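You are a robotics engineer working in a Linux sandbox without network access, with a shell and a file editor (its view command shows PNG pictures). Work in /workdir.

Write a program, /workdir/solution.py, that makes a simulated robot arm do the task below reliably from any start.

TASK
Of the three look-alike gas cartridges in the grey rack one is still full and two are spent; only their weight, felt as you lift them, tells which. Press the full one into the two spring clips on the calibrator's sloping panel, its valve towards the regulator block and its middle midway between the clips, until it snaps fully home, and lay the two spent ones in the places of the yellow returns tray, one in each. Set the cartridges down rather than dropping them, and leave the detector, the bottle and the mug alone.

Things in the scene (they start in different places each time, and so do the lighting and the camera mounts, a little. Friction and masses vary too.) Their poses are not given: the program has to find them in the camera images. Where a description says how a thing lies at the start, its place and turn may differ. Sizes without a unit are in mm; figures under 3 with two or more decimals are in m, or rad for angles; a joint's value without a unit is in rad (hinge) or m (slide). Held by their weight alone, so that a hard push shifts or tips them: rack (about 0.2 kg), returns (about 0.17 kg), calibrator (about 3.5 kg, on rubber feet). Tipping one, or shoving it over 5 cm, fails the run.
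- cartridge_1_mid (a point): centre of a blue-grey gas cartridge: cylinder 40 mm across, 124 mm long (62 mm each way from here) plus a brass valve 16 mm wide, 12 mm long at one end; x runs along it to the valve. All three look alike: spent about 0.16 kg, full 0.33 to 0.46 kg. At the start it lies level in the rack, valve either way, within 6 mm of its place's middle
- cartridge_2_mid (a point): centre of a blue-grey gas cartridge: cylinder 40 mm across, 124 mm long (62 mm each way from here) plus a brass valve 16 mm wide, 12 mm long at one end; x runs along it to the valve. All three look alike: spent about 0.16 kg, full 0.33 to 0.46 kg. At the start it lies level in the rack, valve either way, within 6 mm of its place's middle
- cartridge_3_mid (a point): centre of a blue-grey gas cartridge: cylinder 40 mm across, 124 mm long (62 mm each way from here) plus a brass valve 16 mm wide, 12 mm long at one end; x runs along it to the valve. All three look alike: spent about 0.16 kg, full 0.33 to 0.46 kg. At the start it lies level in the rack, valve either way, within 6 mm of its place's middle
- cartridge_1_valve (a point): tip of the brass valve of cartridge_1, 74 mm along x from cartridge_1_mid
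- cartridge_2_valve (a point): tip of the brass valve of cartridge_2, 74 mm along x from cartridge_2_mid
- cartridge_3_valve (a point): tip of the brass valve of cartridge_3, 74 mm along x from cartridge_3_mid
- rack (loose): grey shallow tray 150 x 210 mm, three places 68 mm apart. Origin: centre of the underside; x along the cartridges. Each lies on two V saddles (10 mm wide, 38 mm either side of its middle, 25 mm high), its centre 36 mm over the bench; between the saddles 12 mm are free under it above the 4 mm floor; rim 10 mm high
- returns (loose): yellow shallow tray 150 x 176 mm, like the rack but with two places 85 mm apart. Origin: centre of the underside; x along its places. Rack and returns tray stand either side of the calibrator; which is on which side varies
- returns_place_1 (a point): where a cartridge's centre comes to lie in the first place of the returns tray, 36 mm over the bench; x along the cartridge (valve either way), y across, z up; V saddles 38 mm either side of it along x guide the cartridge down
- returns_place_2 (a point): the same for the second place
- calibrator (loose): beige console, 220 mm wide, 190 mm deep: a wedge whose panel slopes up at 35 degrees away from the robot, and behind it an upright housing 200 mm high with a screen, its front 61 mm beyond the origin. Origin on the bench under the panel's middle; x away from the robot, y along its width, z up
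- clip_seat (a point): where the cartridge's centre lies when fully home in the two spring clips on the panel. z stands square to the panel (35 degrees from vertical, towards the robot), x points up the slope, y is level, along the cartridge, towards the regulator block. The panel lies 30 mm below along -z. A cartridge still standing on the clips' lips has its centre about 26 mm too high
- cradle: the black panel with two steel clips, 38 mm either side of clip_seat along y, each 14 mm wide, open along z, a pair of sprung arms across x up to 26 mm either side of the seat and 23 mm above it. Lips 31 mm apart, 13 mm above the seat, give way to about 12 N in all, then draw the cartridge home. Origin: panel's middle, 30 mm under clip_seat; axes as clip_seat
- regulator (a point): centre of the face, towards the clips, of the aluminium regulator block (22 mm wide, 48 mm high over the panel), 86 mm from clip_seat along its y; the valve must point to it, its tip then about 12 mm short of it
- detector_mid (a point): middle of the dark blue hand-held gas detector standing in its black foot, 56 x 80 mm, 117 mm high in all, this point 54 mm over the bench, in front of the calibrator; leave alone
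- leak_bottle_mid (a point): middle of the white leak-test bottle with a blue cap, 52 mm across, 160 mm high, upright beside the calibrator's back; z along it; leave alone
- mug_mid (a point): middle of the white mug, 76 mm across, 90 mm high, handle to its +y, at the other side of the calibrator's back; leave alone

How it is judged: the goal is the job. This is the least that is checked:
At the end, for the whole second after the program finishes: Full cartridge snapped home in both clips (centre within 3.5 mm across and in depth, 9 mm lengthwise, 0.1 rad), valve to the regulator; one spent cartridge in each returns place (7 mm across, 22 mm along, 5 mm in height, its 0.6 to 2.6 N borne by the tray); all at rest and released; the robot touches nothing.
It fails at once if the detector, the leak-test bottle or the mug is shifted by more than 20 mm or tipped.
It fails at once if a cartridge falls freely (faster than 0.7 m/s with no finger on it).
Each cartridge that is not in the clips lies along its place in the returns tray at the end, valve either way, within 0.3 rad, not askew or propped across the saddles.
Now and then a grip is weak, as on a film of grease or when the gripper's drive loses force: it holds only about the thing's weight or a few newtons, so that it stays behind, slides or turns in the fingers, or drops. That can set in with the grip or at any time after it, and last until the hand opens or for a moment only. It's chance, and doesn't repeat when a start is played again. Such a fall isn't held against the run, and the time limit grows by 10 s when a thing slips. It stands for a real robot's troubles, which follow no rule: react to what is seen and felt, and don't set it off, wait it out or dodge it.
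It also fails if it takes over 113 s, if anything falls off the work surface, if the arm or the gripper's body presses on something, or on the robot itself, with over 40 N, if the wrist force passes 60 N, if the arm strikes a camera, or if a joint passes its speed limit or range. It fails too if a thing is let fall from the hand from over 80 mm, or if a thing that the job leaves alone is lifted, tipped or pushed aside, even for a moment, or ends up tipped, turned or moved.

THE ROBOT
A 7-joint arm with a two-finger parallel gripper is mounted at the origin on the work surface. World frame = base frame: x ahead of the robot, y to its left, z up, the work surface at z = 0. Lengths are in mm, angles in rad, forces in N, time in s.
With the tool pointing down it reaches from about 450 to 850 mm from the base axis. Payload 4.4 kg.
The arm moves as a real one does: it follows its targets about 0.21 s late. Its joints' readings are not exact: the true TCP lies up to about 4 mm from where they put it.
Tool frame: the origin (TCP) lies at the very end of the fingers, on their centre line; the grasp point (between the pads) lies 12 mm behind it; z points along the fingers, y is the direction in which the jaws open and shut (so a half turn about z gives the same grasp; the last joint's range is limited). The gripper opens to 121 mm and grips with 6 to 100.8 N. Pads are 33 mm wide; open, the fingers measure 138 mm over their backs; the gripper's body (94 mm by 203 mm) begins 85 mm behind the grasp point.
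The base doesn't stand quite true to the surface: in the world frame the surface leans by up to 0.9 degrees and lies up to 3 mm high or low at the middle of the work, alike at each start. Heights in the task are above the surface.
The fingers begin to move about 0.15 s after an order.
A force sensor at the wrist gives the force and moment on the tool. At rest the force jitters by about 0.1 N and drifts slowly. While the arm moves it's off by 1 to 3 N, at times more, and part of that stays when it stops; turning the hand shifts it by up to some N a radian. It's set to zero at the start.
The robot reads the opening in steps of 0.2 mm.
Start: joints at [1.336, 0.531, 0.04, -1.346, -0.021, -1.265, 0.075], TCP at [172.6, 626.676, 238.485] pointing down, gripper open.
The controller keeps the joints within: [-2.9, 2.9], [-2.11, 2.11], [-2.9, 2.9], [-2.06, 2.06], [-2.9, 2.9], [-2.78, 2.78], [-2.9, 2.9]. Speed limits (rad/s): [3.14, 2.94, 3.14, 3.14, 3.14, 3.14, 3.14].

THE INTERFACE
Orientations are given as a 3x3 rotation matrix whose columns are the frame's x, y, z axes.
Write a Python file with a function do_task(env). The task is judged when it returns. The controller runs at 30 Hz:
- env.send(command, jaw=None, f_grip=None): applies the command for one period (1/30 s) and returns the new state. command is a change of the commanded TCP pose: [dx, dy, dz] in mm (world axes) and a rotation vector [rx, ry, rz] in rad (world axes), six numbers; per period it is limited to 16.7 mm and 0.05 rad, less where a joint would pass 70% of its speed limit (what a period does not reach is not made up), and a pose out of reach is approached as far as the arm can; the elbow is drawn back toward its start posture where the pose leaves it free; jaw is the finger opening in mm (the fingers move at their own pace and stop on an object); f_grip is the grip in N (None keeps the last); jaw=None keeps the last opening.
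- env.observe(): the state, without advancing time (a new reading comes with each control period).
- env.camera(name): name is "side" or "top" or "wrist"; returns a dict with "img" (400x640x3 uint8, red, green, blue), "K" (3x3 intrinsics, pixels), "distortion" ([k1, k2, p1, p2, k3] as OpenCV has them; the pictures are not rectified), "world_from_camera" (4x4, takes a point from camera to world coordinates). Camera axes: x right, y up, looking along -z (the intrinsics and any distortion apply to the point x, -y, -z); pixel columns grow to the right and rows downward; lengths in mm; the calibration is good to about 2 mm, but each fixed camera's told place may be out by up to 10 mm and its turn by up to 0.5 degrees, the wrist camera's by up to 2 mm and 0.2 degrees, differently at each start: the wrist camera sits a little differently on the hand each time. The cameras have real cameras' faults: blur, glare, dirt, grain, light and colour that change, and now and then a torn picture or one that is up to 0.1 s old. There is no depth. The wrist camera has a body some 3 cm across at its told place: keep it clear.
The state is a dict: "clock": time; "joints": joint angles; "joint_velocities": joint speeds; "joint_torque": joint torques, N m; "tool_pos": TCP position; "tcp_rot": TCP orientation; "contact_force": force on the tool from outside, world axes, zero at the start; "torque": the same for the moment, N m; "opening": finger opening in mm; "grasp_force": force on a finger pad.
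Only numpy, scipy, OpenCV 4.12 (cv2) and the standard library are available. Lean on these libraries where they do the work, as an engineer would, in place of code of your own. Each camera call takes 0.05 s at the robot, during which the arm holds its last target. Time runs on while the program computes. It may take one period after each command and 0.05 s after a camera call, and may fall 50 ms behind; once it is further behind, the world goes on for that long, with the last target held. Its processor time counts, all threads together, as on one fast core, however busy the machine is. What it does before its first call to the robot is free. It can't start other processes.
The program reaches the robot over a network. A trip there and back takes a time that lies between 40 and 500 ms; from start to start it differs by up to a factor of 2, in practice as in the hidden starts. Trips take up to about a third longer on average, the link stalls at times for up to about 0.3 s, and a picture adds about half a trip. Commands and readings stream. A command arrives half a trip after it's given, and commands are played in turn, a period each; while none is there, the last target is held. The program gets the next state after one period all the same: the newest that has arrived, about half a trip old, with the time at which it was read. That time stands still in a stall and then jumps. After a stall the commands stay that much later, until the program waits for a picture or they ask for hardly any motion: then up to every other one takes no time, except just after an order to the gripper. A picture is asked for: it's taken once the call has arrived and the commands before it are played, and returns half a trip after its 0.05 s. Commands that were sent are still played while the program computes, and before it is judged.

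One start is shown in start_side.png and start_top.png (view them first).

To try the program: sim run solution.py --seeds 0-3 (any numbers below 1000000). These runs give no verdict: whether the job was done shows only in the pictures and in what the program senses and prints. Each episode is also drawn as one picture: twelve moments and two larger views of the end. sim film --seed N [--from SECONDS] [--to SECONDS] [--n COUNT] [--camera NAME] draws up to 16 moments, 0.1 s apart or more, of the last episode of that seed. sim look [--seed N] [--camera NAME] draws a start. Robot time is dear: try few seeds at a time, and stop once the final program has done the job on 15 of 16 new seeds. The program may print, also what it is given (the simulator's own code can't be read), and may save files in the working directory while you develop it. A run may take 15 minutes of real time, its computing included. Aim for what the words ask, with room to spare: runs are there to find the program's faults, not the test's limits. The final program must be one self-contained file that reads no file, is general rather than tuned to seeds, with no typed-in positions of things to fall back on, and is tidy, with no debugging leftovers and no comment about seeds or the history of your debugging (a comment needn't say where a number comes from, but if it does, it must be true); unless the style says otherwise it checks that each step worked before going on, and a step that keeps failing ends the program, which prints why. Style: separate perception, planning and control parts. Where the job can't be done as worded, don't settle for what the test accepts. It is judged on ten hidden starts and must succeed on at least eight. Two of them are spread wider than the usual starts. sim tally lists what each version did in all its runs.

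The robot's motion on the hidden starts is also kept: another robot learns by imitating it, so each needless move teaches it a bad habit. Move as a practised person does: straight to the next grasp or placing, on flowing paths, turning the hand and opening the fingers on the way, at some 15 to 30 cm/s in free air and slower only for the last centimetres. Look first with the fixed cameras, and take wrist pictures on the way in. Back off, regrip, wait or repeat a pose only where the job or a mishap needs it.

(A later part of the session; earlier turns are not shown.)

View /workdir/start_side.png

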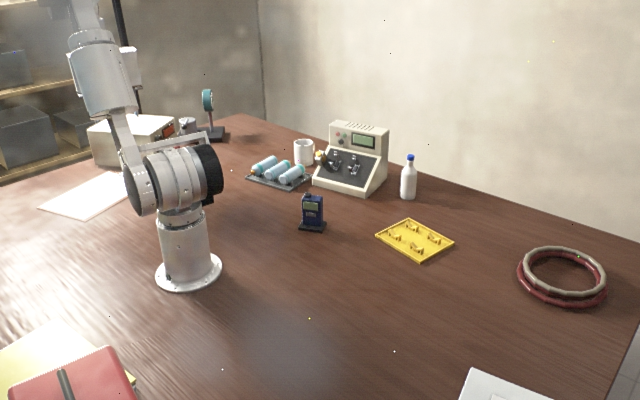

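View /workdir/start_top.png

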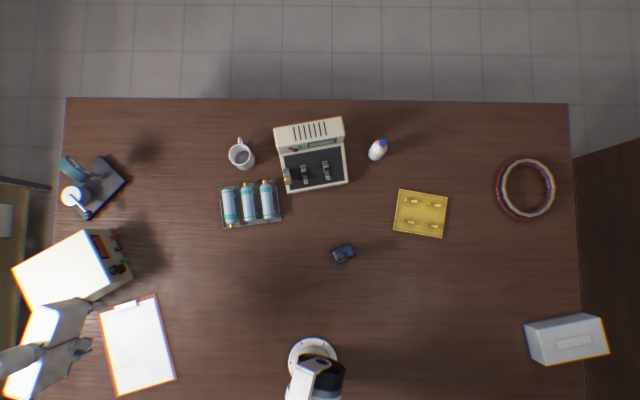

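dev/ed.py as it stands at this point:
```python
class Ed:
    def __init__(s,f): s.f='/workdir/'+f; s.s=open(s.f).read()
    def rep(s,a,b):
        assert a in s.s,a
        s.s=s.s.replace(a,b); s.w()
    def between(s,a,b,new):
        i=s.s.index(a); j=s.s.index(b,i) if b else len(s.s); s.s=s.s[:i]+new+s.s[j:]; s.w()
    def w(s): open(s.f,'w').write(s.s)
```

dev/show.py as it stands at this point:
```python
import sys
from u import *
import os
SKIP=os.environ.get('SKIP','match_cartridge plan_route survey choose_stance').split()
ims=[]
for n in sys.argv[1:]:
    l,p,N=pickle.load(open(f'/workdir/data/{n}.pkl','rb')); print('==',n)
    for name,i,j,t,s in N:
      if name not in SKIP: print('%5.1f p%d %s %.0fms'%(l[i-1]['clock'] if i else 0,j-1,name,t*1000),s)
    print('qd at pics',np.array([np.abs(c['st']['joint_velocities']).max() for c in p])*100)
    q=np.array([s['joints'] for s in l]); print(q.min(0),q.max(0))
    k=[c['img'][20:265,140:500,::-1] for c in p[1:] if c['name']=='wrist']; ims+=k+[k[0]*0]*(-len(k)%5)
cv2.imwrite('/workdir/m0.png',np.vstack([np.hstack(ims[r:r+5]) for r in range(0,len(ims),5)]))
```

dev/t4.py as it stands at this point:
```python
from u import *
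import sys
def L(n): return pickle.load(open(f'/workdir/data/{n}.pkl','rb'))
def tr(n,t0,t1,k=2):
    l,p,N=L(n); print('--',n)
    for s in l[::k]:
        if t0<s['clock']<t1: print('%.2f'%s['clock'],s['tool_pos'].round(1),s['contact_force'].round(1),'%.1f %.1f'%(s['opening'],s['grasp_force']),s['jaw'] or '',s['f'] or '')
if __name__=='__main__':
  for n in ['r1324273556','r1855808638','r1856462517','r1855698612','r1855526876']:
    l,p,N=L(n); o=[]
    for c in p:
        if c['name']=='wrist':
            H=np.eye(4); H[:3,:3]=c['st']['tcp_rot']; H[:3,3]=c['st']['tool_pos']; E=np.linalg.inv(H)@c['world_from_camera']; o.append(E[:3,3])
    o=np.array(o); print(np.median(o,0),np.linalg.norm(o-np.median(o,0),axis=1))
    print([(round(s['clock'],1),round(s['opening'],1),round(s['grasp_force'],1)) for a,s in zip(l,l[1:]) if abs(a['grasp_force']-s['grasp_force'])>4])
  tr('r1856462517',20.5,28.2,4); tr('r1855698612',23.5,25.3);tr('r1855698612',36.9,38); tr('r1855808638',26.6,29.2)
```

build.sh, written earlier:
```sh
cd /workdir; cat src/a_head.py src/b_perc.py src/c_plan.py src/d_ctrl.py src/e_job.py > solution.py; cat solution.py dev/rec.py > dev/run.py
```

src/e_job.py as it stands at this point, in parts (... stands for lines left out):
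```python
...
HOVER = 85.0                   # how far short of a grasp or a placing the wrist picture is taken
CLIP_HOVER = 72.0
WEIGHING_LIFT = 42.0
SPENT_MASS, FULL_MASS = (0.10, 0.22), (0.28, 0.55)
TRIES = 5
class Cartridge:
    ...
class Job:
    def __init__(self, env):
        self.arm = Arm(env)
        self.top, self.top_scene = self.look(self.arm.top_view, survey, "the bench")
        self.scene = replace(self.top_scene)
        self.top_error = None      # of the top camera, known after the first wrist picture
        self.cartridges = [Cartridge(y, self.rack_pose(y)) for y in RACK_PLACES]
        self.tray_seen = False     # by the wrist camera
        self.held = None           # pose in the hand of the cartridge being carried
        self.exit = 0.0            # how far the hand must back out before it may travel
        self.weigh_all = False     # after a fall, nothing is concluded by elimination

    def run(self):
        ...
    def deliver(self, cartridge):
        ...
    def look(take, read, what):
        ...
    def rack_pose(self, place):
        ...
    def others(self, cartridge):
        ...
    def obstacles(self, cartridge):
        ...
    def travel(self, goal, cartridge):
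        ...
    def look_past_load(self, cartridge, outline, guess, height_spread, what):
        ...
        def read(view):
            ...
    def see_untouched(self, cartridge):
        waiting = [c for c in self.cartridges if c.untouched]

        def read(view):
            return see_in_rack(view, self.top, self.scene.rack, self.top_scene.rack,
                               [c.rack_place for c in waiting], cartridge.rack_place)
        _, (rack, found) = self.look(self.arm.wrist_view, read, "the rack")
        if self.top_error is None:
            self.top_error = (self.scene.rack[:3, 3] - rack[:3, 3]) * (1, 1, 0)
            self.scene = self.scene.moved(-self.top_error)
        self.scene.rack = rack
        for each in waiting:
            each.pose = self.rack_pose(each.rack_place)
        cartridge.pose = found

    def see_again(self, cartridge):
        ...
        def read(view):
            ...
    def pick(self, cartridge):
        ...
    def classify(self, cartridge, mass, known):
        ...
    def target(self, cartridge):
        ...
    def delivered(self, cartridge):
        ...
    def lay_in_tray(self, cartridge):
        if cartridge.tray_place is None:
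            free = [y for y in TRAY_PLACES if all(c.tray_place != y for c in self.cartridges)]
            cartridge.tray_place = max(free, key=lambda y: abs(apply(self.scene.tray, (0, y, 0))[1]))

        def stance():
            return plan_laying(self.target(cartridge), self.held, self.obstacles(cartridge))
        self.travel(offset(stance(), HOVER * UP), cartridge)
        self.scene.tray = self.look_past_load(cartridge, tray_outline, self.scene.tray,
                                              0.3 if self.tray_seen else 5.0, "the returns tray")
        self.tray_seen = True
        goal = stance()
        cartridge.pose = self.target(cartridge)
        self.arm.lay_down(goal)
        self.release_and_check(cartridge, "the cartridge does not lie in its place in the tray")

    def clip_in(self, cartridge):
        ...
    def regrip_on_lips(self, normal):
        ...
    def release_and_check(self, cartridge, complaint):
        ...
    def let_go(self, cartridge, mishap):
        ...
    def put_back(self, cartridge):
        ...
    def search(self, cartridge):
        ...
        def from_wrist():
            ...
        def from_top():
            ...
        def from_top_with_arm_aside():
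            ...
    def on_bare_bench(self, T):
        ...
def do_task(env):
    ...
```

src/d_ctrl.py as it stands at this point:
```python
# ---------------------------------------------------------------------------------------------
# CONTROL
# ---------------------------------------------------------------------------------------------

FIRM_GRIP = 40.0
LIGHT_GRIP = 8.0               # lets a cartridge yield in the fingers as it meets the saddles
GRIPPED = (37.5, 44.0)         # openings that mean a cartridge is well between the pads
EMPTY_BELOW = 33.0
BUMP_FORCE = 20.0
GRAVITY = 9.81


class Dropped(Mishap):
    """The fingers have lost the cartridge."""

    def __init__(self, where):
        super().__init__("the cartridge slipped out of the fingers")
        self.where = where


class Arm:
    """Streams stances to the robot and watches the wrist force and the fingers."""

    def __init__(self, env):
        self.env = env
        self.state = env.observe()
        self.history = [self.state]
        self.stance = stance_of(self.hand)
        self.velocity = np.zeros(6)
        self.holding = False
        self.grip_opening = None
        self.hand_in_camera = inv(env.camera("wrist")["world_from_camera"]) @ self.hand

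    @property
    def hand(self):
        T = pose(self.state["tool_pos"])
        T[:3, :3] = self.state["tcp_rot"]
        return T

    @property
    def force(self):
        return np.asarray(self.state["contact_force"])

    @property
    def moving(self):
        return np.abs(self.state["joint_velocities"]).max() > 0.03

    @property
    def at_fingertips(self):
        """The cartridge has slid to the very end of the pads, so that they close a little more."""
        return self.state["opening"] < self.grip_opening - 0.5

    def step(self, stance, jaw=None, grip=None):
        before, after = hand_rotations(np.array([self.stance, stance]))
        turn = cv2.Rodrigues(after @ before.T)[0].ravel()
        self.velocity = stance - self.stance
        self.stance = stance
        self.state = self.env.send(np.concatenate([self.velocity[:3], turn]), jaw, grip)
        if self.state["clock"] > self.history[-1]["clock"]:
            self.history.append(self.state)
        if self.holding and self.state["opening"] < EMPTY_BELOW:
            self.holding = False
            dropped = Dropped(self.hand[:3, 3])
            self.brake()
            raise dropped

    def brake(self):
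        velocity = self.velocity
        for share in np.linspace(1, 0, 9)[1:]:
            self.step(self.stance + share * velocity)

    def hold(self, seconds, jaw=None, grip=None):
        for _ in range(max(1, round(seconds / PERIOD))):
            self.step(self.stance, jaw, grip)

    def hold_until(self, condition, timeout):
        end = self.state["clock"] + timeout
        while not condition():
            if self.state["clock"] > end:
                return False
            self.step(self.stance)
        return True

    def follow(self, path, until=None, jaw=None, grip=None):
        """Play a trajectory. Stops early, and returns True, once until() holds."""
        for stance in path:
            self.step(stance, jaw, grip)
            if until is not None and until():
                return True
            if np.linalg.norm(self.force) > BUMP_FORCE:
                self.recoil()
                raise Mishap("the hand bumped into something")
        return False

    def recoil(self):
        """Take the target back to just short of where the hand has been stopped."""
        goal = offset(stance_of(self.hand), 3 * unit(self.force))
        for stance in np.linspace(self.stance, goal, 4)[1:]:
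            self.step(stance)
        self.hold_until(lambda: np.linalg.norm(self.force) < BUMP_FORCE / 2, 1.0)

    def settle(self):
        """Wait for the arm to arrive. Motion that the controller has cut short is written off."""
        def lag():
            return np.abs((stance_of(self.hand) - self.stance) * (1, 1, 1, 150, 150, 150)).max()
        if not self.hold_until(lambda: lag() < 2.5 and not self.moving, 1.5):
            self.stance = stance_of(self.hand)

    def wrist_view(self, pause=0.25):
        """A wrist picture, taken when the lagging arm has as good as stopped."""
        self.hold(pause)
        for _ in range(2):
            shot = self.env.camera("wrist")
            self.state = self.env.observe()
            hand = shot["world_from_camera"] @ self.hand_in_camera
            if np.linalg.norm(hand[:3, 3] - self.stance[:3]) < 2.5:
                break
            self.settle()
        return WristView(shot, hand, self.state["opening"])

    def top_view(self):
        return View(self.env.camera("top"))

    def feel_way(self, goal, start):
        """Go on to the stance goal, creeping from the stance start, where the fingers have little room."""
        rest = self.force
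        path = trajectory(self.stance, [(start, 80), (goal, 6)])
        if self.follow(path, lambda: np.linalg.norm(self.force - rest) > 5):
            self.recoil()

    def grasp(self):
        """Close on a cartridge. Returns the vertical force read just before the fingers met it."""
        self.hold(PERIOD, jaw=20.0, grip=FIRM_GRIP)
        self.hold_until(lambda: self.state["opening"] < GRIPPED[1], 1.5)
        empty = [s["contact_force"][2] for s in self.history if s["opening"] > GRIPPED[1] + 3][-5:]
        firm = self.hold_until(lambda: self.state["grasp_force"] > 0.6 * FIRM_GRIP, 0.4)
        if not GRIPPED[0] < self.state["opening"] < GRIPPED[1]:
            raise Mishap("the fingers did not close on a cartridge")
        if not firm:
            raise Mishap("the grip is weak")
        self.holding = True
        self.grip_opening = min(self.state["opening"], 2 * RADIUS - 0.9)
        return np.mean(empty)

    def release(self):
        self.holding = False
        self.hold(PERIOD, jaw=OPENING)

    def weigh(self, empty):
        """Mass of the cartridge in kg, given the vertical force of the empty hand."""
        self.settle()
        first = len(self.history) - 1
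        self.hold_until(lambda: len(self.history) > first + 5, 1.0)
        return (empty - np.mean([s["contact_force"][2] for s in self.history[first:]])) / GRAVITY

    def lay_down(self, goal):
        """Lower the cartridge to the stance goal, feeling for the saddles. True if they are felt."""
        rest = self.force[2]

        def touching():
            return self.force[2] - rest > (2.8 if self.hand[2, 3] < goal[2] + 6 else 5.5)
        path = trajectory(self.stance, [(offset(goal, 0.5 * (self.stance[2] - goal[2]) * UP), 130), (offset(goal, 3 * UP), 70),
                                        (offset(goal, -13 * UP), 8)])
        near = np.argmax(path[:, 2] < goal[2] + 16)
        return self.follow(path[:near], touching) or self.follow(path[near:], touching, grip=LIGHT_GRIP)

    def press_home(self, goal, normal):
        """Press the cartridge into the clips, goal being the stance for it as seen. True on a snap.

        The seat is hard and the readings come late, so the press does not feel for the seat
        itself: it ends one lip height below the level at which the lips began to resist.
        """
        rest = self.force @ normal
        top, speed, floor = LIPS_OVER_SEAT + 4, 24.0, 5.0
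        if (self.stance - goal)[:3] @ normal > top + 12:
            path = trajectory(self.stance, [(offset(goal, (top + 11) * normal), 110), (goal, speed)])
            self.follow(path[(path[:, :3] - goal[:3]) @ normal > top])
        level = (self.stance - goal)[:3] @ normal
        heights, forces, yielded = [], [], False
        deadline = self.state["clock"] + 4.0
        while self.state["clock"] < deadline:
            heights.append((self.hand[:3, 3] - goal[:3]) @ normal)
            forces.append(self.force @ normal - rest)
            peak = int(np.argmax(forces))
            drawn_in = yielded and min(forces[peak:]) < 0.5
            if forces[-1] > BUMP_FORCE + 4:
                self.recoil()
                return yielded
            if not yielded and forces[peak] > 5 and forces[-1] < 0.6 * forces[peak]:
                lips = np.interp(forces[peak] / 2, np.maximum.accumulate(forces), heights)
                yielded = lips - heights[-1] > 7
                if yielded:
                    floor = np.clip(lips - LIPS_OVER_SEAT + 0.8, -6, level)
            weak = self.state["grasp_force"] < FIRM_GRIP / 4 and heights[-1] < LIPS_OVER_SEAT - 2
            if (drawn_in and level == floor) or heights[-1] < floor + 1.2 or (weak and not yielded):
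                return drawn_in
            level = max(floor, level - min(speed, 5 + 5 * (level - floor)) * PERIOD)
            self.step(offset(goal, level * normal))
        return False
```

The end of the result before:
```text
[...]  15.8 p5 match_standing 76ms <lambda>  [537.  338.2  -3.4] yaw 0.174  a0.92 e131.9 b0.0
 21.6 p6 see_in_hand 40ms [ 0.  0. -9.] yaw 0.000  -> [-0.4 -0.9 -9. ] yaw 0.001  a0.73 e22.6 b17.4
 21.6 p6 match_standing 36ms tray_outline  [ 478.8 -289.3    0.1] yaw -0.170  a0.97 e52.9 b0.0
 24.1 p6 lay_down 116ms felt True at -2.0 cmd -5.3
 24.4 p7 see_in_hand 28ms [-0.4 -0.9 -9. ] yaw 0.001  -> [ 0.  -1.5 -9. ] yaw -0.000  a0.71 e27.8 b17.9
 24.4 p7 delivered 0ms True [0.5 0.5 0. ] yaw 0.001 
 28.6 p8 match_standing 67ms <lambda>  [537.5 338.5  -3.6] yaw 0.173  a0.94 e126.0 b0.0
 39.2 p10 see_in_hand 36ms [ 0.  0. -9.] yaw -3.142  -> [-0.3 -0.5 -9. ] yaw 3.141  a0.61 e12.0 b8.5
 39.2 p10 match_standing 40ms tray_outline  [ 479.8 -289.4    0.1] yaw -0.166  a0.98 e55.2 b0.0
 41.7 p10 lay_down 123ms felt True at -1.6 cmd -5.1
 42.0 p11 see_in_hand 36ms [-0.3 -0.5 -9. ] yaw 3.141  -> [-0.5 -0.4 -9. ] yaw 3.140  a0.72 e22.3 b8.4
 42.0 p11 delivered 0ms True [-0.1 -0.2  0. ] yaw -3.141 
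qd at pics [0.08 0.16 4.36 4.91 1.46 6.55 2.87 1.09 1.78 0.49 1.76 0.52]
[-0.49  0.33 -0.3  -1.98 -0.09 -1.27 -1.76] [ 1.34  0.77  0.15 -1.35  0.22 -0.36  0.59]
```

```bash
cd /workdir/dev; python3 - <<'E'
from ed import Ed
e=Ed('src/e_job.py')
e.rep("        self.tray_seen = False     # by the wrist camera\n","")
e.rep("""self.scene.tray,
                                              0.3 if self.tray_seen else 5.0, "the returns tray")
        self.tray_seen = True""","""self.scene.tray, 0.0,
                                              "the returns tray")""")
e.rep("        self.scene.rack = rack\n","        self.scene.rack = rack\n        self.scene.tray = shifted(self.scene.tray, (rack[2, 3] - self.scene.tray[2, 3]) * UP)\n")
e=Ed('src/d_ctrl.py'); e.rep("(offset(goal, 3 * UP), 70)","(offset(goal, 4 * UP), 70)"); e.rep("goal[2] + 6 else","goal[2] + 7 else")
E
cat > inj.py <<'E'


def _strand(job,c,T,after):
    a=job.arm; goal=plan_laying(T,job.held,job.obstacles(c)); job.travel(offset(goal,70*UP),c); a.settle()
    a.lay_down(goal); a.release(); a.hold(.8); job.exit=60; job.travel(after,c); print('stranded at',_p(T))
    raise Dropped(a.hand[:3,3])
_lay=Job.lay_in_tray; _n=[0,0]
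def _lay2(s,c):
    _n[0]+=1
    side=np.sign(s.scene.tray[1,3]); up=np.array([470,0,175,0,0,0.])
    if MODE==0 and _n[0]==1: _strand(s,c,pose((420,side*520,20),(0,0,1.2*side)),up)
    if MODE==1 and _n[0]==1: _strand(s,c,s.scene.tray@pose((0,0,44),(0,0,.5)),up)
    if MODE==2 and _n[0]==1: _strand(s,c,pose((530,s.scene.bystanders[0][0][1],20),(0,0,1.5)),np.array([600,s.scene.bystanders[0][0][1]*1.1,240,0,0,0.]))
    _lay(s,c)
Job.lay_in_tray=_lay2
_ph=Arm.press_home
def _ph2(s,goal,n):
    _n[1]+=1
    if _n[1]==1 and MODE!=2:
        send=s.env.send
        def weak(c,jaw=None,f=None):
            low=(s.stance-goal)[:3]@n<(19 if MODE==0 else 21)
            return send(c,41.0 if low and MODE==0 else jaw,6.0 if MODE==1 else f)
        s.env.send=weak
        try: return _ph(s,goal,n)
        finally: s.env.send=send
    return _ph(s,goal,n)
Arm.press_home=_ph2
E
cd ..; sh build.sh; for m in 0 1 2; do (cat dev/run.py; echo "MODE=$m"; cat dev/inj.py) > dev/inj$m.py; done
(sim run dev/inj0.py --seeds 10; sim run dev/inj1.py --seeds 12; sim run dev/inj2.py --seeds 14) | tee out.txt;  cd dev; SKIP="match_cartridge plan_route survey delivered" python3 show.py $(awk '/rec r/{print $2}' ../out.txt) | grep -v '^  0.0' | sed 's/from.*->//; s/pit -\?0.00.//g'
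```

View /workdir/m0.png

```text
seed 10: ran (74.18 s, 1.48 s of it while the program computed)
  peaks (forces smoothed over 0.04 s; joint_speed as a share of its limit): {'wrist_N': 19.98, 'joint_speed': 0.33}
  printed:
    rec r2562459340
    9.6 s: weighed 0.20 kg
    stranded at [420. 520.  20.] yaw 1.200 pit 0.000
    20.6 s: the cartridge slipped out of the fingers
    30.2 s: weighed 0.18 kg
    42.5 s: weighed 0.18 kg
    55.2 s: the cartridge slipped out of the fingers
    60.3 s: weighed 0.43 kg
    64.8 s: no snap, taking a new grip on the clips' lips
    68.2 s: the cartridge does not snap into the clips
    Done: the full cartridge is in the clips and the spent ones are in the tray.
    weak [(41.4, 16.8), (54.4, 27.6), (64.8, 2.2)]
seed 10 drawn, picture: /workdir/pics/film_16_10.png
1 run
seed 12: ran (76.41 s, 1.8 s of it while the program computed)
  peaks (forces smoothed over 0.04 s; joint_speed as a share of its limit): {'wrist_N': 30.1, 'joint_speed': 0.48}
  printed:
    rec r2838362870
    9.4 s: weighed 0.39 kg
    13.8 s: no snap, taking a new grip on the clips' lips
    15.8 s: the fingers did not close on a cartridge
    20.9 s: the hand bumped into something
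    stranded at [468.4 340.   41.5] yaw 0.514 pit 0.001
    44.2 s: the cartridge slipped out of the fingers
    55.8 s: weighed 0.18 kg
    67.4 s: weighed 0.20 kg
    Done: the full cartridge is in the clips and the spent ones are in the tray.
    weak [(12.4, 6.0)]
seed 12 drawn, picture: /workdir/pics/film_17_12.png
1 run
seed 14: ran (58.0 s, 0.57 s of it while the program computed)
  peaks (forces smoothed over 0.04 s; joint_speed as a share of its limit): {'wrist_N': 15.56, 'joint_speed': 0.47}
  printed:
    rec r3058524962
    6.7 s: weighed 0.40 kg
    stranded at [530.  -26.5  20. ] yaw 1.500 pit 0.000
    27.4 s: the cartridge slipped out of the fingers
    36.0 s: weighed 0.17 kg
    49.1 s: weighed 0.16 kg
    Done: the full cartridge is in the clips and the spent ones are in the tray.
    weak []
seed 14 drawn, picture: /workdir/pics/film_18_14.png
1 run
== r2562459340
  5.2 p2 match_standing 88ms <lambda>  [ 469.8 -351.2   -2.7] yaw 0.144  a0.82 e130.4 b0.0
  9.6 p2 choose_stance 8ms [420.  520.   11.    1.2   0.    0. ]
 17.1 p2 lay_down 129ms felt True at -4.7 cmd -8.4
 21.0 p3 find_stray 284ms None
 21.0 p4 find_stray 340ms [421.8 527.4  22.8] yaw 1.227 pit -0.055
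 21.0 p4 choose_stance 20ms [421.78 519.93  13.8    1.23  -0.05   0.02]
 24.6 p5 see_stray 436ms [416.8 521.4  13.6] yaw 1.197 pit 0.014
 24.6 p5 choose_stance 36ms [416.97 521.44   8.34   1.2    0.    -0.  ]
 30.2 p6 choose_stance 16ms [482.98 280.7   24.37  -0.07  -0.    -0.  ]
 32.4 p7 see_in_hand 36ms [ 0.  0. -9.] yaw 0.000  -> [ 0.5 -3.2 -9. ] yaw 0.000  a0.60 e15.8 b12.9
 32.4 p7 match_standing 36ms tray_outline  [480.9 244.6  -2.7] yaw -0.060  a0.80 e37.8 b0.0
 32.4 p7 choose_stance 20ms [482.78 283.82  24.36  -0.06   0.     0.  ]
 34.7 p7 lay_down 122ms felt True at -0.1 cmd -3.4
 35.1 p8 see_in_hand 20ms [ 0.5 -3.2 -9. ] yaw 0.000  -> [ 0.3 -3.1 -9. ] yaw -0.001  a0.60 e20.2 b12.4
 35.1 p8 choose_stance 20ms [ 469.82 -351.22   24.34    0.14   -0.      0.  ]
 38.9 p9 match_standing 60ms <lambda>  [ 469.  -351.1   -3.4] yaw 0.144  a0.89 e123.4 b0.0
 42.5 p9 choose_stance 24ms [478.35 201.47  23.6   -0.06  -0.08   0.  ]
 45.5 p10 see_in_hand 31ms [ 0.  0. -9.] yaw -3.142  -> [ 1.3 -0.7 -9. ] yaw -3.141  a0.79 e14.7 b3.9
 45.5 p10 match_standing 36ms tray_outline  [480.8 246.8  -3.4] yaw -0.057  a0.73 e34.1 b0.0
 45.5 p10 choose_stance 16ms [476.98 203.08  23.69  -0.06  -0.08   0.01]
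 47.6 p10 lay_down 109ms felt True at 1.8 cmd -1.8
 47.9 p11 see_in_hand 27ms [ 1.3 -0.7 -9. ] yaw -3.141  -> [ 1.2  1.4 -9. ] yaw 3.141  a0.73 e22.7 b6.2
 47.9 p11 choose_stance 24ms [ 478.83 -418.41   23.6     0.14   -0.      0.  ]
 51.7 p12 match_standing 51ms <lambda>  [ 468.1 -350.8   -3.8] yaw 0.144  a0.88 e103.9 b0.0
 55.8 p12 choose_stance 24ms [ 481.07 -417.48   23.33    0.14   -0.      0.  ]
 62.8 p14 see_in_hand 28ms [ 0.  0. -9.] yaw 0.000  -> [ 0.  -2.4 -9. ] yaw -0.000  a0.85 e29.4 b16.8
 62.8 p14 match_standing 32ms panel_outline  [674.  -19.    0.8] yaw -0.131  a0.90 e56.7 b0.0
 64.8 p14 press_home 80ms (False, 10.615410668536487, array([662.21, -17.44,  87.78,   1.44,  -0.05,  -0.37]), array([-0.57,  0.08,  0.82]))
 65.9 p15 see_in_hand 32ms [ 0.  -2.4 -9. ] yaw -0.000  -> [ 0.5  0.2 -9. ] yaw -0.002  a0.54 e16.4 b5.7
 68.2 p15 press_home 71ms (False, 5.000000000000033, array([662.21, -17.44,  87.78,   1.44,  -0.05,  -0.37]), array([-0.57,  0.08,  0.82]))
 68.9 p16 find_stray 304ms [666.7 -23.1  56.8] yaw 1.452 
 68.9 p16 choose_stance 36ms [671.39 -23.66  49.16   1.45  -0.06  -0.55]
 68.9 p16 choose_stance 332ms [669.98 -13.45  53.48   1.45  -0.06  -0.55]
 71.0 p17 see_stray 243ms [660.5 -17.4  90.5] yaw 1.444 
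qd at pics [0.09 0.11 3.17 2.47 0.21 2.64 0.79 5.94 1.5  2.73 1.05 0.46 1.27 0.37 5.04 3.32 1.53 2.09]
[-0.65  0.2  -0.82 -2.05 -0.25 -1.27 -1.65] [ 1.34  0.79  0.18 -1.35  0.28 -0.27  0.6 ]
== r2838362870
  4.7 p2 match_standing 68ms <lambda>  [ 509.  -255.4   -1.5] yaw -0.146  a0.72 e106.0 b0.0
 11.9 p3 see_in_hand 28ms [ 0.  0. -9.] yaw 0.000  -> [-0.3 -1.1 -9. ] yaw -0.001  a0.63 e17.5 b9.1
 11.9 p3 match_standing 36ms panel_outline  [626.1  19.9   3.3] yaw -0.120  a0.80 e48.4 b0.0
 13.8 p3 press_home 67ms (False, 14.07671552025765, array([613.21,  21.78,  89.85,   1.45,  -0.04,  -0.37]), array([-0.57,  0.07,  0.82]))
 14.9 p4 see_in_hand 144ms [-0.3 -1.1 -9. ] yaw -0.001  -> [-0.2 -0.1 -9. ] yaw 0.001  a0.43 e8.5 b2.7
 16.5 p5 find_stray 307ms [642.7  12.   12.4] yaw 1.524 pit 0.173
 16.5 p5 choose_stance 36ms [639.52  12.91   4.     1.57   0.1    0.36]
 16.5 p5 choose_stance 348ms [639.33 -13.38  -0.86  -1.58   0.02   0.25]
 21.2 p6 find_stray 339ms None
 21.2 p7 find_stray 328ms None
 26.2 p8 find_stray 412ms [613.2  33.1  43.2] yaw 1.433 pit 0.072
 26.2 p8 choose_stance 60ms [618.2   20.25  35.47   1.39  -0.09  -0.54]
 26.2 p8 choose_stance 472ms [619.19  46.39  41.61   1.39  -0.09  -0.54]
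 30.2 p10 see_stray 440ms [608.3  20.  102.4] yaw 1.489 pit 0.049
 30.2 p10 choose_stance 40ms [ 509.   -255.37   25.48   -0.15    0.      0.  ]
 33.4 p11 match_standing 76ms <lambda>  [ 508.3 -254.7   -2.5] yaw -0.145  a0.80 e105.0 b0.0
 35.6 p11 choose_stance 16ms [468.4  340.03  32.51   0.51   0.    -0.  ]
 41.3 p11 lay_down 87ms felt True at -0.5 cmd -5.2
 44.5 p12 find_stray 387ms None
 44.5 p13 find_stray 300ms [478.  348.4  28. ] yaw 3.128 pit -0.047
 44.5 p13 choose_stance 20ms [478.07 336.37  18.97  -0.01   0.     0.03]
 47.5 p14 see_stray 264ms [475.2 344.5  21.6] yaw -3.088 
 47.5 p14 choose_stance 24ms [475.21 344.54  12.63   0.05  -0.     0.  ]
 55.8 p15 choose_stance 7ms [467.78 382.53  24.55   0.01   0.    -0.  ]
 56.9 p16 see_in_hand 23ms [ 0.  0. -9.] yaw -3.142  -> [ 0.1 -0.9 -9. ] yaw 3.141  a0.81 e20.0 b7.2
 56.9 p16 match_standing 16ms tray_outline  [467.6 345.9  -2.5] yaw 0.051  a0.98 e63.2 b0.0
 56.9 p16 choose_stance 8ms [465.28 387.45  24.53   0.05   0.    -0.  ]
 59.5 p16 lay_down 91ms felt True at -2.9 cmd -6.3
 59.9 p17 see_in_hand 16ms [ 0.1 -0.9 -9. ] yaw 3.141  -> [ 0.1 -4.4 -9. ] yaw -3.141  a0.56 e13.8 b2.7
 59.9 p17 choose_stance 16ms [ 498.5  -321.91   24.62   -0.15    0.      0.  ]
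 63.8 p18 match_standing 56ms <lambda>  [ 508.2 -253.1   -3.3] yaw -0.146  a0.74 e83.3 b0.0
 67.4 p18 choose_stance 8ms [469.74 303.46  23.71   0.05   0.    -0.  ]
 70.6 p19 see_in_hand 24ms [ 0.  0. -9.] yaw 0.000  -> [-0.1 -1.7 -9. ] yaw -0.001  a0.61 e16.7 b9.7
 70.6 p19 match_standing 20ms tray_outline  [466.5 346.8  -3.3] yaw 0.048  a0.95 e49.0 b0.0
 70.6 p19 choose_stance 8ms [468.67 302.6   23.65   0.05   0.    -0.  ]
 73.1 p19 lay_down 75ms felt True at -0.7 cmd -3.9
 73.4 p20 see_in_hand 19ms [-0.1 -1.7 -9. ] yaw -0.001  -> [ 0.4 -1.8 -9. ] yaw -0.003  a0.57 e18.1 b8.4
qd at pics [ 0.16  0.14  9.21  3.47  1.47  1.05  9.41  0.16  3.59  1.54  0.28 18.31  1.56  0.17  1.97  0.89  0.51  0.16  2.87  1.72  1.15]
[-0.66  0.13 -1.08 -2.06 -0.13 -1.45 -1.89] [ 1.34  0.84  0.11 -1.09  0.87 -0.32  1.01]
== r3058524962
  3.0 p2 match_standing 72ms <lambda>  [416.2 402.6  -2.6] yaw 0.092  a0.83 e130.0 b0.0
  9.3 p3 see_in_hand 15ms [ 0.  0. -9.] yaw 0.000  -> [-0.1 -0.6 -9. ] yaw -0.000  a0.89 e31.1 b16.6
  9.3 p3 match_standing 24ms panel_outline  [667.9 -11.8   2. ] yaw 0.152  a0.87 e49.8 b0.0
 12.2 p3 press_home 82ms (np.True_, -2.447730213745487, array([654.64, -13.64,  88.42,   1.72,   0.06,  -0.37]), array([-0.57, -0.09,  0.82]))
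 12.5 p4 see_in_hand 14ms [-0.1 -0.6 -9. ] yaw -0.000  -> [ 0.4 -3.1 -9. ] yaw 0.002  a0.84 e36.5 b12.7
 12.5 p4 choose_stance 20ms [416.25 402.55  24.41   0.09  -0.     0.  ]
 15.7 p5 match_standing 28ms <lambda>  [416.8 403.3  -2.8] yaw 0.092  a0.92 e130.6 b0.0
 17.9 p5 choose_stance 10ms [530.   -26.54  11.     1.5    0.     0.  ]
 24.2 p5 lay_down 68ms felt True at -3.5 cmd -7.9
 27.7 p6 find_stray 220ms [530.  -26.6  17.6] yaw -1.642 pit 0.020
 27.7 p6 choose_stance 36ms [530.12 -25.35   8.66   1.5    0.14  -0.01]
 30.7 p7 see_stray 179ms [531.  -27.7  15.6] yaw -1.644 pit -0.014
 30.7 p7 choose_stance 32ms [531.05 -26.45   8.27   1.5    0.16  -0.01]
 36.0 p8 choose_stance 16ms [ 399.34 -250.82   24.42   -0.18    0.13   -0.19]
 38.6 p9 see_in_hand 16ms [ 0.  0. -9.] yaw -3.142 pit -0.159 -> [ 0.6 -2.5 -8.9] yaw 3.141 pit -0.159 a0.64 e13.8 b8.8
 38.6 p9 match_standing 20ms tray_outline  [ 400.2 -213.    -2.8] yaw -0.169  a0.91 e46.3 b0.0
 38.6 p9 choose_stance 12ms [ 393.67 -256.11   23.92   -0.18    0.13   -0.19]
 40.6 p9 lay_down 52ms felt True at 2.9 cmd -1.2
 40.9 p10 see_in_hand 16ms [ 0.6 -2.5 -8.9] yaw 3.141 pit -0.159 -> [ 1.7 -2.1 -8.7] yaw 3.139 pit -0.159 a0.74 e24.4 b9.1
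 40.9 p10 choose_stance 16ms [410.62 470.99  24.23   0.09  -0.     0.  ]
 45.1 p11 match_standing 47ms <lambda>  [417.3 403.7  -2.9] yaw 0.094  a0.91 e119.3 b0.0
 49.1 p11 choose_stance 12ms [ 407.57 -169.74   24.32   -0.17    0.16   -0.03]
 52.4 p12 see_in_hand 20ms [ 0.  0. -9.] yaw 0.000  -> [-0.2 -1.4 -9. ] yaw 0.001  a0.76 e24.1 b17.9
 52.4 p12 match_standing 20ms tray_outline  [ 400.9 -215.1   -2.9] yaw -0.166  a0.99 e41.5 b0.0
 52.4 p12 choose_stance 12ms [ 408.01 -173.15   24.1    -0.16    0.16   -0.03]
 54.5 p12 lay_down 59ms felt True at 2.0 cmd -2.0
 54.9 p13 see_in_hand 18ms [-0.2 -1.4 -9. ] yaw 0.001  -> [-0.2 -2.  -9. ] yaw -0.002  a0.73 e28.6 b17.5
qd at pics [0.09 0.09 4.25 5.7  1.21 6.25 6.48 2.65 1.74 0.71 0.14 5.53 0.65 0.22]
[-0.45  0.29 -0.53 -2.01 -0.07 -1.27 -1.82] [ 1.34  0.75  0.15 -1.35  0.71 -0.36  0.77]
```

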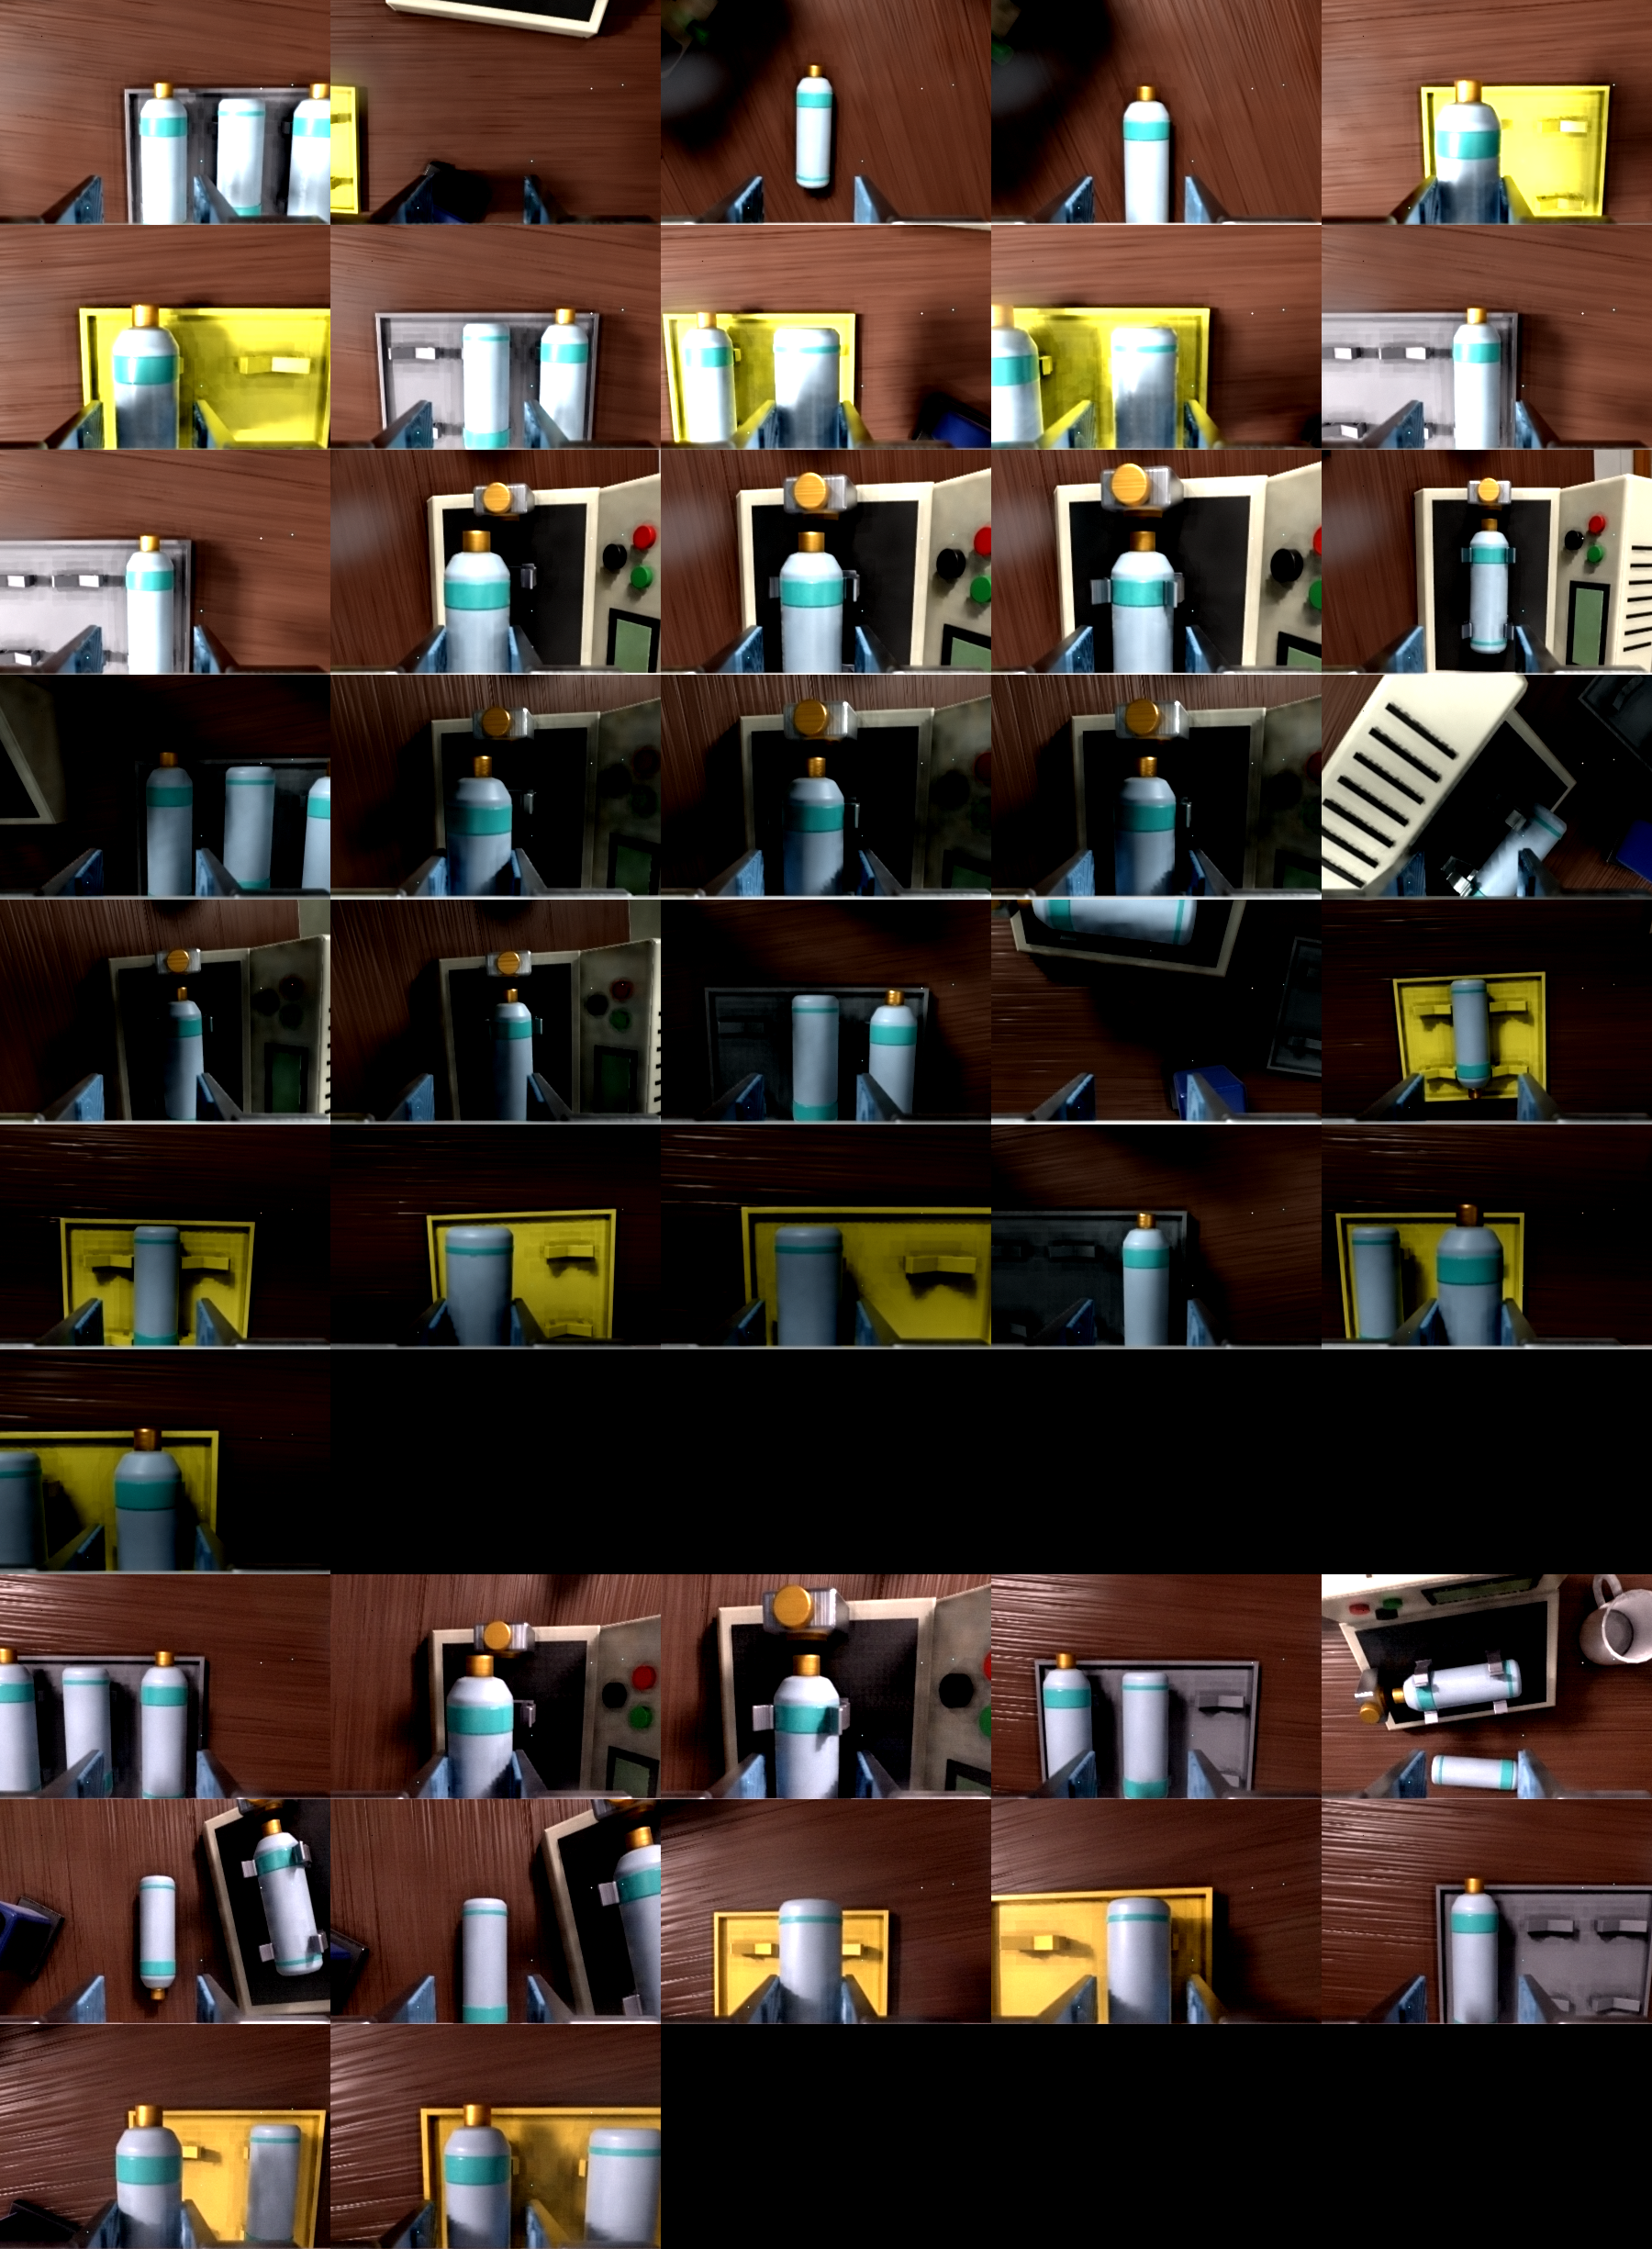

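```bash
cd /workdir/dev; python3 -c "
from t4 import *
tr('r2562459340',64.2,68.6,3); tr('r2838362870',13.2,16.2,3);tr('r2838362870',19.5,21.2,3)"
```

View /workdir/pics/film_17_12.png

```text
-- r2562459340
64.30 [643.9 -15.  114.4] [-0.  -0.  -4.5] 39.1 40.0  
64.41 [645.4 -15.1 112.2] [ 0.1 -0.3 -4.1] 39.1 40.0  
64.48 [646.5 -15.3 110.6] [-0.  -0.1 -4.4] 39.1 40.0 41.0 
64.60 [648.  -15.5 108.2] [-0.2 -0.1 -3.9] 39.1 40.0 41.0 
64.70 [649.6 -15.7 106.3] [ 0.1 -0.4 -1.2] 39.1 40.0 41.0 
64.81 [650.8 -16.  104.4] [-2.9  0.1  1.3] 40.0 2.2 41.0 
64.89 [652.1 -16.3 102.8] [-2.2 -0.2  1.2] 40.8 1.0  
64.99 [653.3 -16.4 100.7] [-3.1 -0.5  1.1] 41.0 1.2  
65.11 [654.7 -16.6  98.2] [-3.1 -0.3  1.2] 41.0 1.3  
65.21 [656.1 -16.6  97.2] [ 0.3 -0.3  0.1] 45.5 0.0  
65.31 [657.  -16.4  97.1] [ 0.2 -0.1 -0.1] 58.6 0.0  
65.41 [656.9 -16.4  97.1] [ 0.2 -0.3 -0.2] 61.7 0.0  
65.51 [656.3 -16.4  97.2] [ 0.5 -0.2 -0.5] 61.9 0.0  
65.61 [654.9 -16.3  98.8] [ 0.1 -0.5 -0.6] 62.1 0.0  
65.70 [653.  -16.  102.3] [ 0.7 -0.5 -0.5] 62.1 0.0  
65.79 [650.6 -15.7 106.1] [ 0.  -0.2  0.1] 62.1 0.0  
65.89 [648.8 -15.5 108.9] [-0.2 -0.3  0.4] 62.1 0.0  
66.32 [646.3 -15.5 109.9] [ 0.2 -0.4  0.1] 62.1 0.0  
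66.42 [646.5 -15.4 109.9] [ 0.2 -0.3 -0.2] 62.1 0.0  
66.53 [646.6 -15.4 109.8] [ 0.5 -0.2 -0.1] 62.1 0.0  
66.62 [646.7 -15.4 109.8] [ 0.2 -0.1 -0.1] 57.5 0.0  
66.72 [646.9 -15.5 109.9] [ 4.2 -0.9  0.8] 42.8 1.7  
66.81 [647.9 -15.6 110.7] [ 3.2 -0.9  1.8] 38.5 39.4  
66.92 [647.7 -15.6 110.6] [ 2.6 -1.   2.3] 38.5 39.5  
67.02 [647.7 -15.6 110.5] [ 2.3 -1.1  2.8] 38.5 39.5  
67.10 [647.6 -15.6 110.4] [ 2.9 -1.3  3. ] 38.5 39.5  
67.21 [647.5 -15.5 110.3] [ 2.8 -1.4  3.9] 38.5 39.6  
67.33 [647.7 -15.5 109.6] [ 1.4 -0.5  6.6] 38.5 39.8  
67.42 [648.6 -15.6 108.2] [ 2.2 -0.8  6.8] 38.5 39.8  
67.52 [649.8 -15.7 106.5] [ 2.6 -0.8  5.6] 38.5 39.7  
67.60 [651.  -15.8 104.9] [ 3.3 -0.7  4.6] 38.5 39.6  
67.69 [652.3 -15.9 103.1] [ 4.4 -0.8  3.3] 38.5 39.5  
67.80 [653.8 -16.1 100.9] [ 6.4 -1.3  1.8] 38.5 39.3  
67.92 [655.7 -16.2  98.3] [ 7.5 -1.5 -0.7] 38.5 39.1  
68.03 [657.2 -16.3  96.3] [ 8.8 -1.3 -1.4] 38.5 39.0  
68.12 [658.4 -16.4  94.7] [ 8.4 -1.6 -2.1] 38.5 39.0  
68.22 [658.7 -16.6  92.8] [3.5 0.6 4.8] 38.5 39.4  
68.33 [658.8 -16.7  92.7] [-5.  2. 16.] 38.5 40.4  
68.41 [658.9 -16.7  92.7] [-6.2  2.2 17.8] 38.5 40.5  
68.53 [658.9 -16.7  92.6] [-7.   2.3 18.6] 38.5 40.6  
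-- r2838362870
13.28 [592.5  24.4 119.7] [-0.1 -0.2 -3.7] 39.7 6.0  6.0
13.37 [594.   24.8 118.1] [ 0.1  0.2 -3.6] 39.7 6.0  6.0
13.47 [595.3  25.  116. ] [-0.3  0.1 -3.8] 39.7 6.0  6.0
13.54 [596.3  24.6 114.5] [-0.4 -0.4 -3.6] 39.7 6.0  6.0
13.68 [598.1  23.9 111.8] [-0.5 -0.3 -3.8] 39.7 6.0  6.0
13.77 [599.3  23.7 110. ] [-0.3 -0.2 -3.7] 39.7 6.0  6.0
13.88 [600.7  23.3 108. ] [-3.6  0.5  2.3] 39.7 6.0  
13.95 [601.6  23.2 106.6] [-4.3  0.5  3.4] 39.7 6.0  
14.07 [603.3  22.9 104.1] [-4.2  0.4  3.7] 39.7 6.0  
14.17 [604.4  22.8 102.5] [-3.1  0.6  1. ] 40.0 1.2  
14.28 [606.1  22.5 102.1] [ 0.1 -0.   0.2] 52.4 0.0  
14.37 [606.1  22.  101.9] [-0.1 -0.3  0.1] 60.7 0.0  
14.47 [605.9  22.  102. ] [0.  0.1 0.1] 61.9 0.0  
14.57 [604.8  22.3 102.6] [ 0.3  0.  -0.6] 61.9 0.0  
14.67 [603.3  22.9 105.6] [ 0.2  0.3 -0.6] 62.1 0.0  
14.77 [601.2  23.3 109.1] [-0.4 -0.  -0. ] 62.1 0.0  
14.88 [599.6  23.7 111.5] [-0.5  0.1  0.3] 62.1 0.0  
15.37 [597.7  23.6 112. ] [-0.1 -0.1 -0.1] 62.1 0.0  
15.47 [597.6  23.6 112. ] [ 0.1 -0.1 -0.1] 62.1 0.0  
15.57 [597.6  23.6 112. ] [-0.  -0.  -0.1] 62.1 0.0  
15.67 [597.6  23.5 111.9] [-0.3 -0.  -0. ] 51.8 0.0  
15.78 [598.5  23.5 112.5] [ 1.7 -0.6  2.5] 37.1 39.3  
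15.87 [598.9  23.4 112.7] [ 2.  -0.8  1.9] 37.1 39.2  
15.97 [598.7  23.5 112.6] [ 2.  -0.8  3.2] 37.1 39.3  
16.07 [598.6  23.5 112.5] [ 1.6 -0.8  3.9] 37.1 39.4  
16.17 [597.9  23.6 112.1] [-0.2  0.1 -0.3] 43.7 0.0  
-- r2838362870
19.57 [630.2  18.5 173.8] [-0.2 -0.1  0.5] 62.1 0.0 62.0 
19.66 [633.1  18.  174.9] [-0.3  0.3  0.8] 62.1 0.0 62.0 
19.73 [635.5  17.6 175.8] [0.2 0.2 0.1] 62.1 0.0 62.0 
19.86 [639.6  16.9 177.4] [ 0.2  0.2 -0.1] 62.1 0.0 62.0 
19.97 [643.1  16.4 178.7] [0.3 0.6 0.4] 62.1 0.0 62.0 
20.06 [646.   15.7 179.8] [0.4 1.6 0.9] 62.1 0.0 62.0 
20.16 [649.2  14.5 181.2] [0.1 0.4 0.4] 62.1 0.0 62.0 
20.26 [652.4  13.4 182.6] [ 1.2 -0.4  0.9] 62.1 0.0 62.0 
20.37 [653.2  15.5 183.5] [-11.8   9.1   6.4] 61.9 6.7 62.0 
20.45 [653.3  18.2 184.6] [-17.2  14.1  14. ] 61.9 10.3  
20.56 [657.6  21.3 186.8] [-15.3  19.6  18.1] 61.9 10.6  
20.66 [661.5  22.  187.9] [-13.3  17.7  21.5] 61.9 10.7  
20.76 [659.   20.6 185.9] [-12.2  12.4  13.9] 61.9 9.1  
20.85 [651.6  20.9 185. ] [-12.1   5.6  -8.4] 61.9 5.1  
20.95 [650.7  20.  186.1] [-3.6  1.8 -2.4] 61.9 1.7  
21.06 [650.8  19.5 186.7] [-3.   2.  -1.5] 61.9 1.5  
21.14 [650.8  19.3 186.2] [-3.7  2.8  1.5] 61.9 2.1
```

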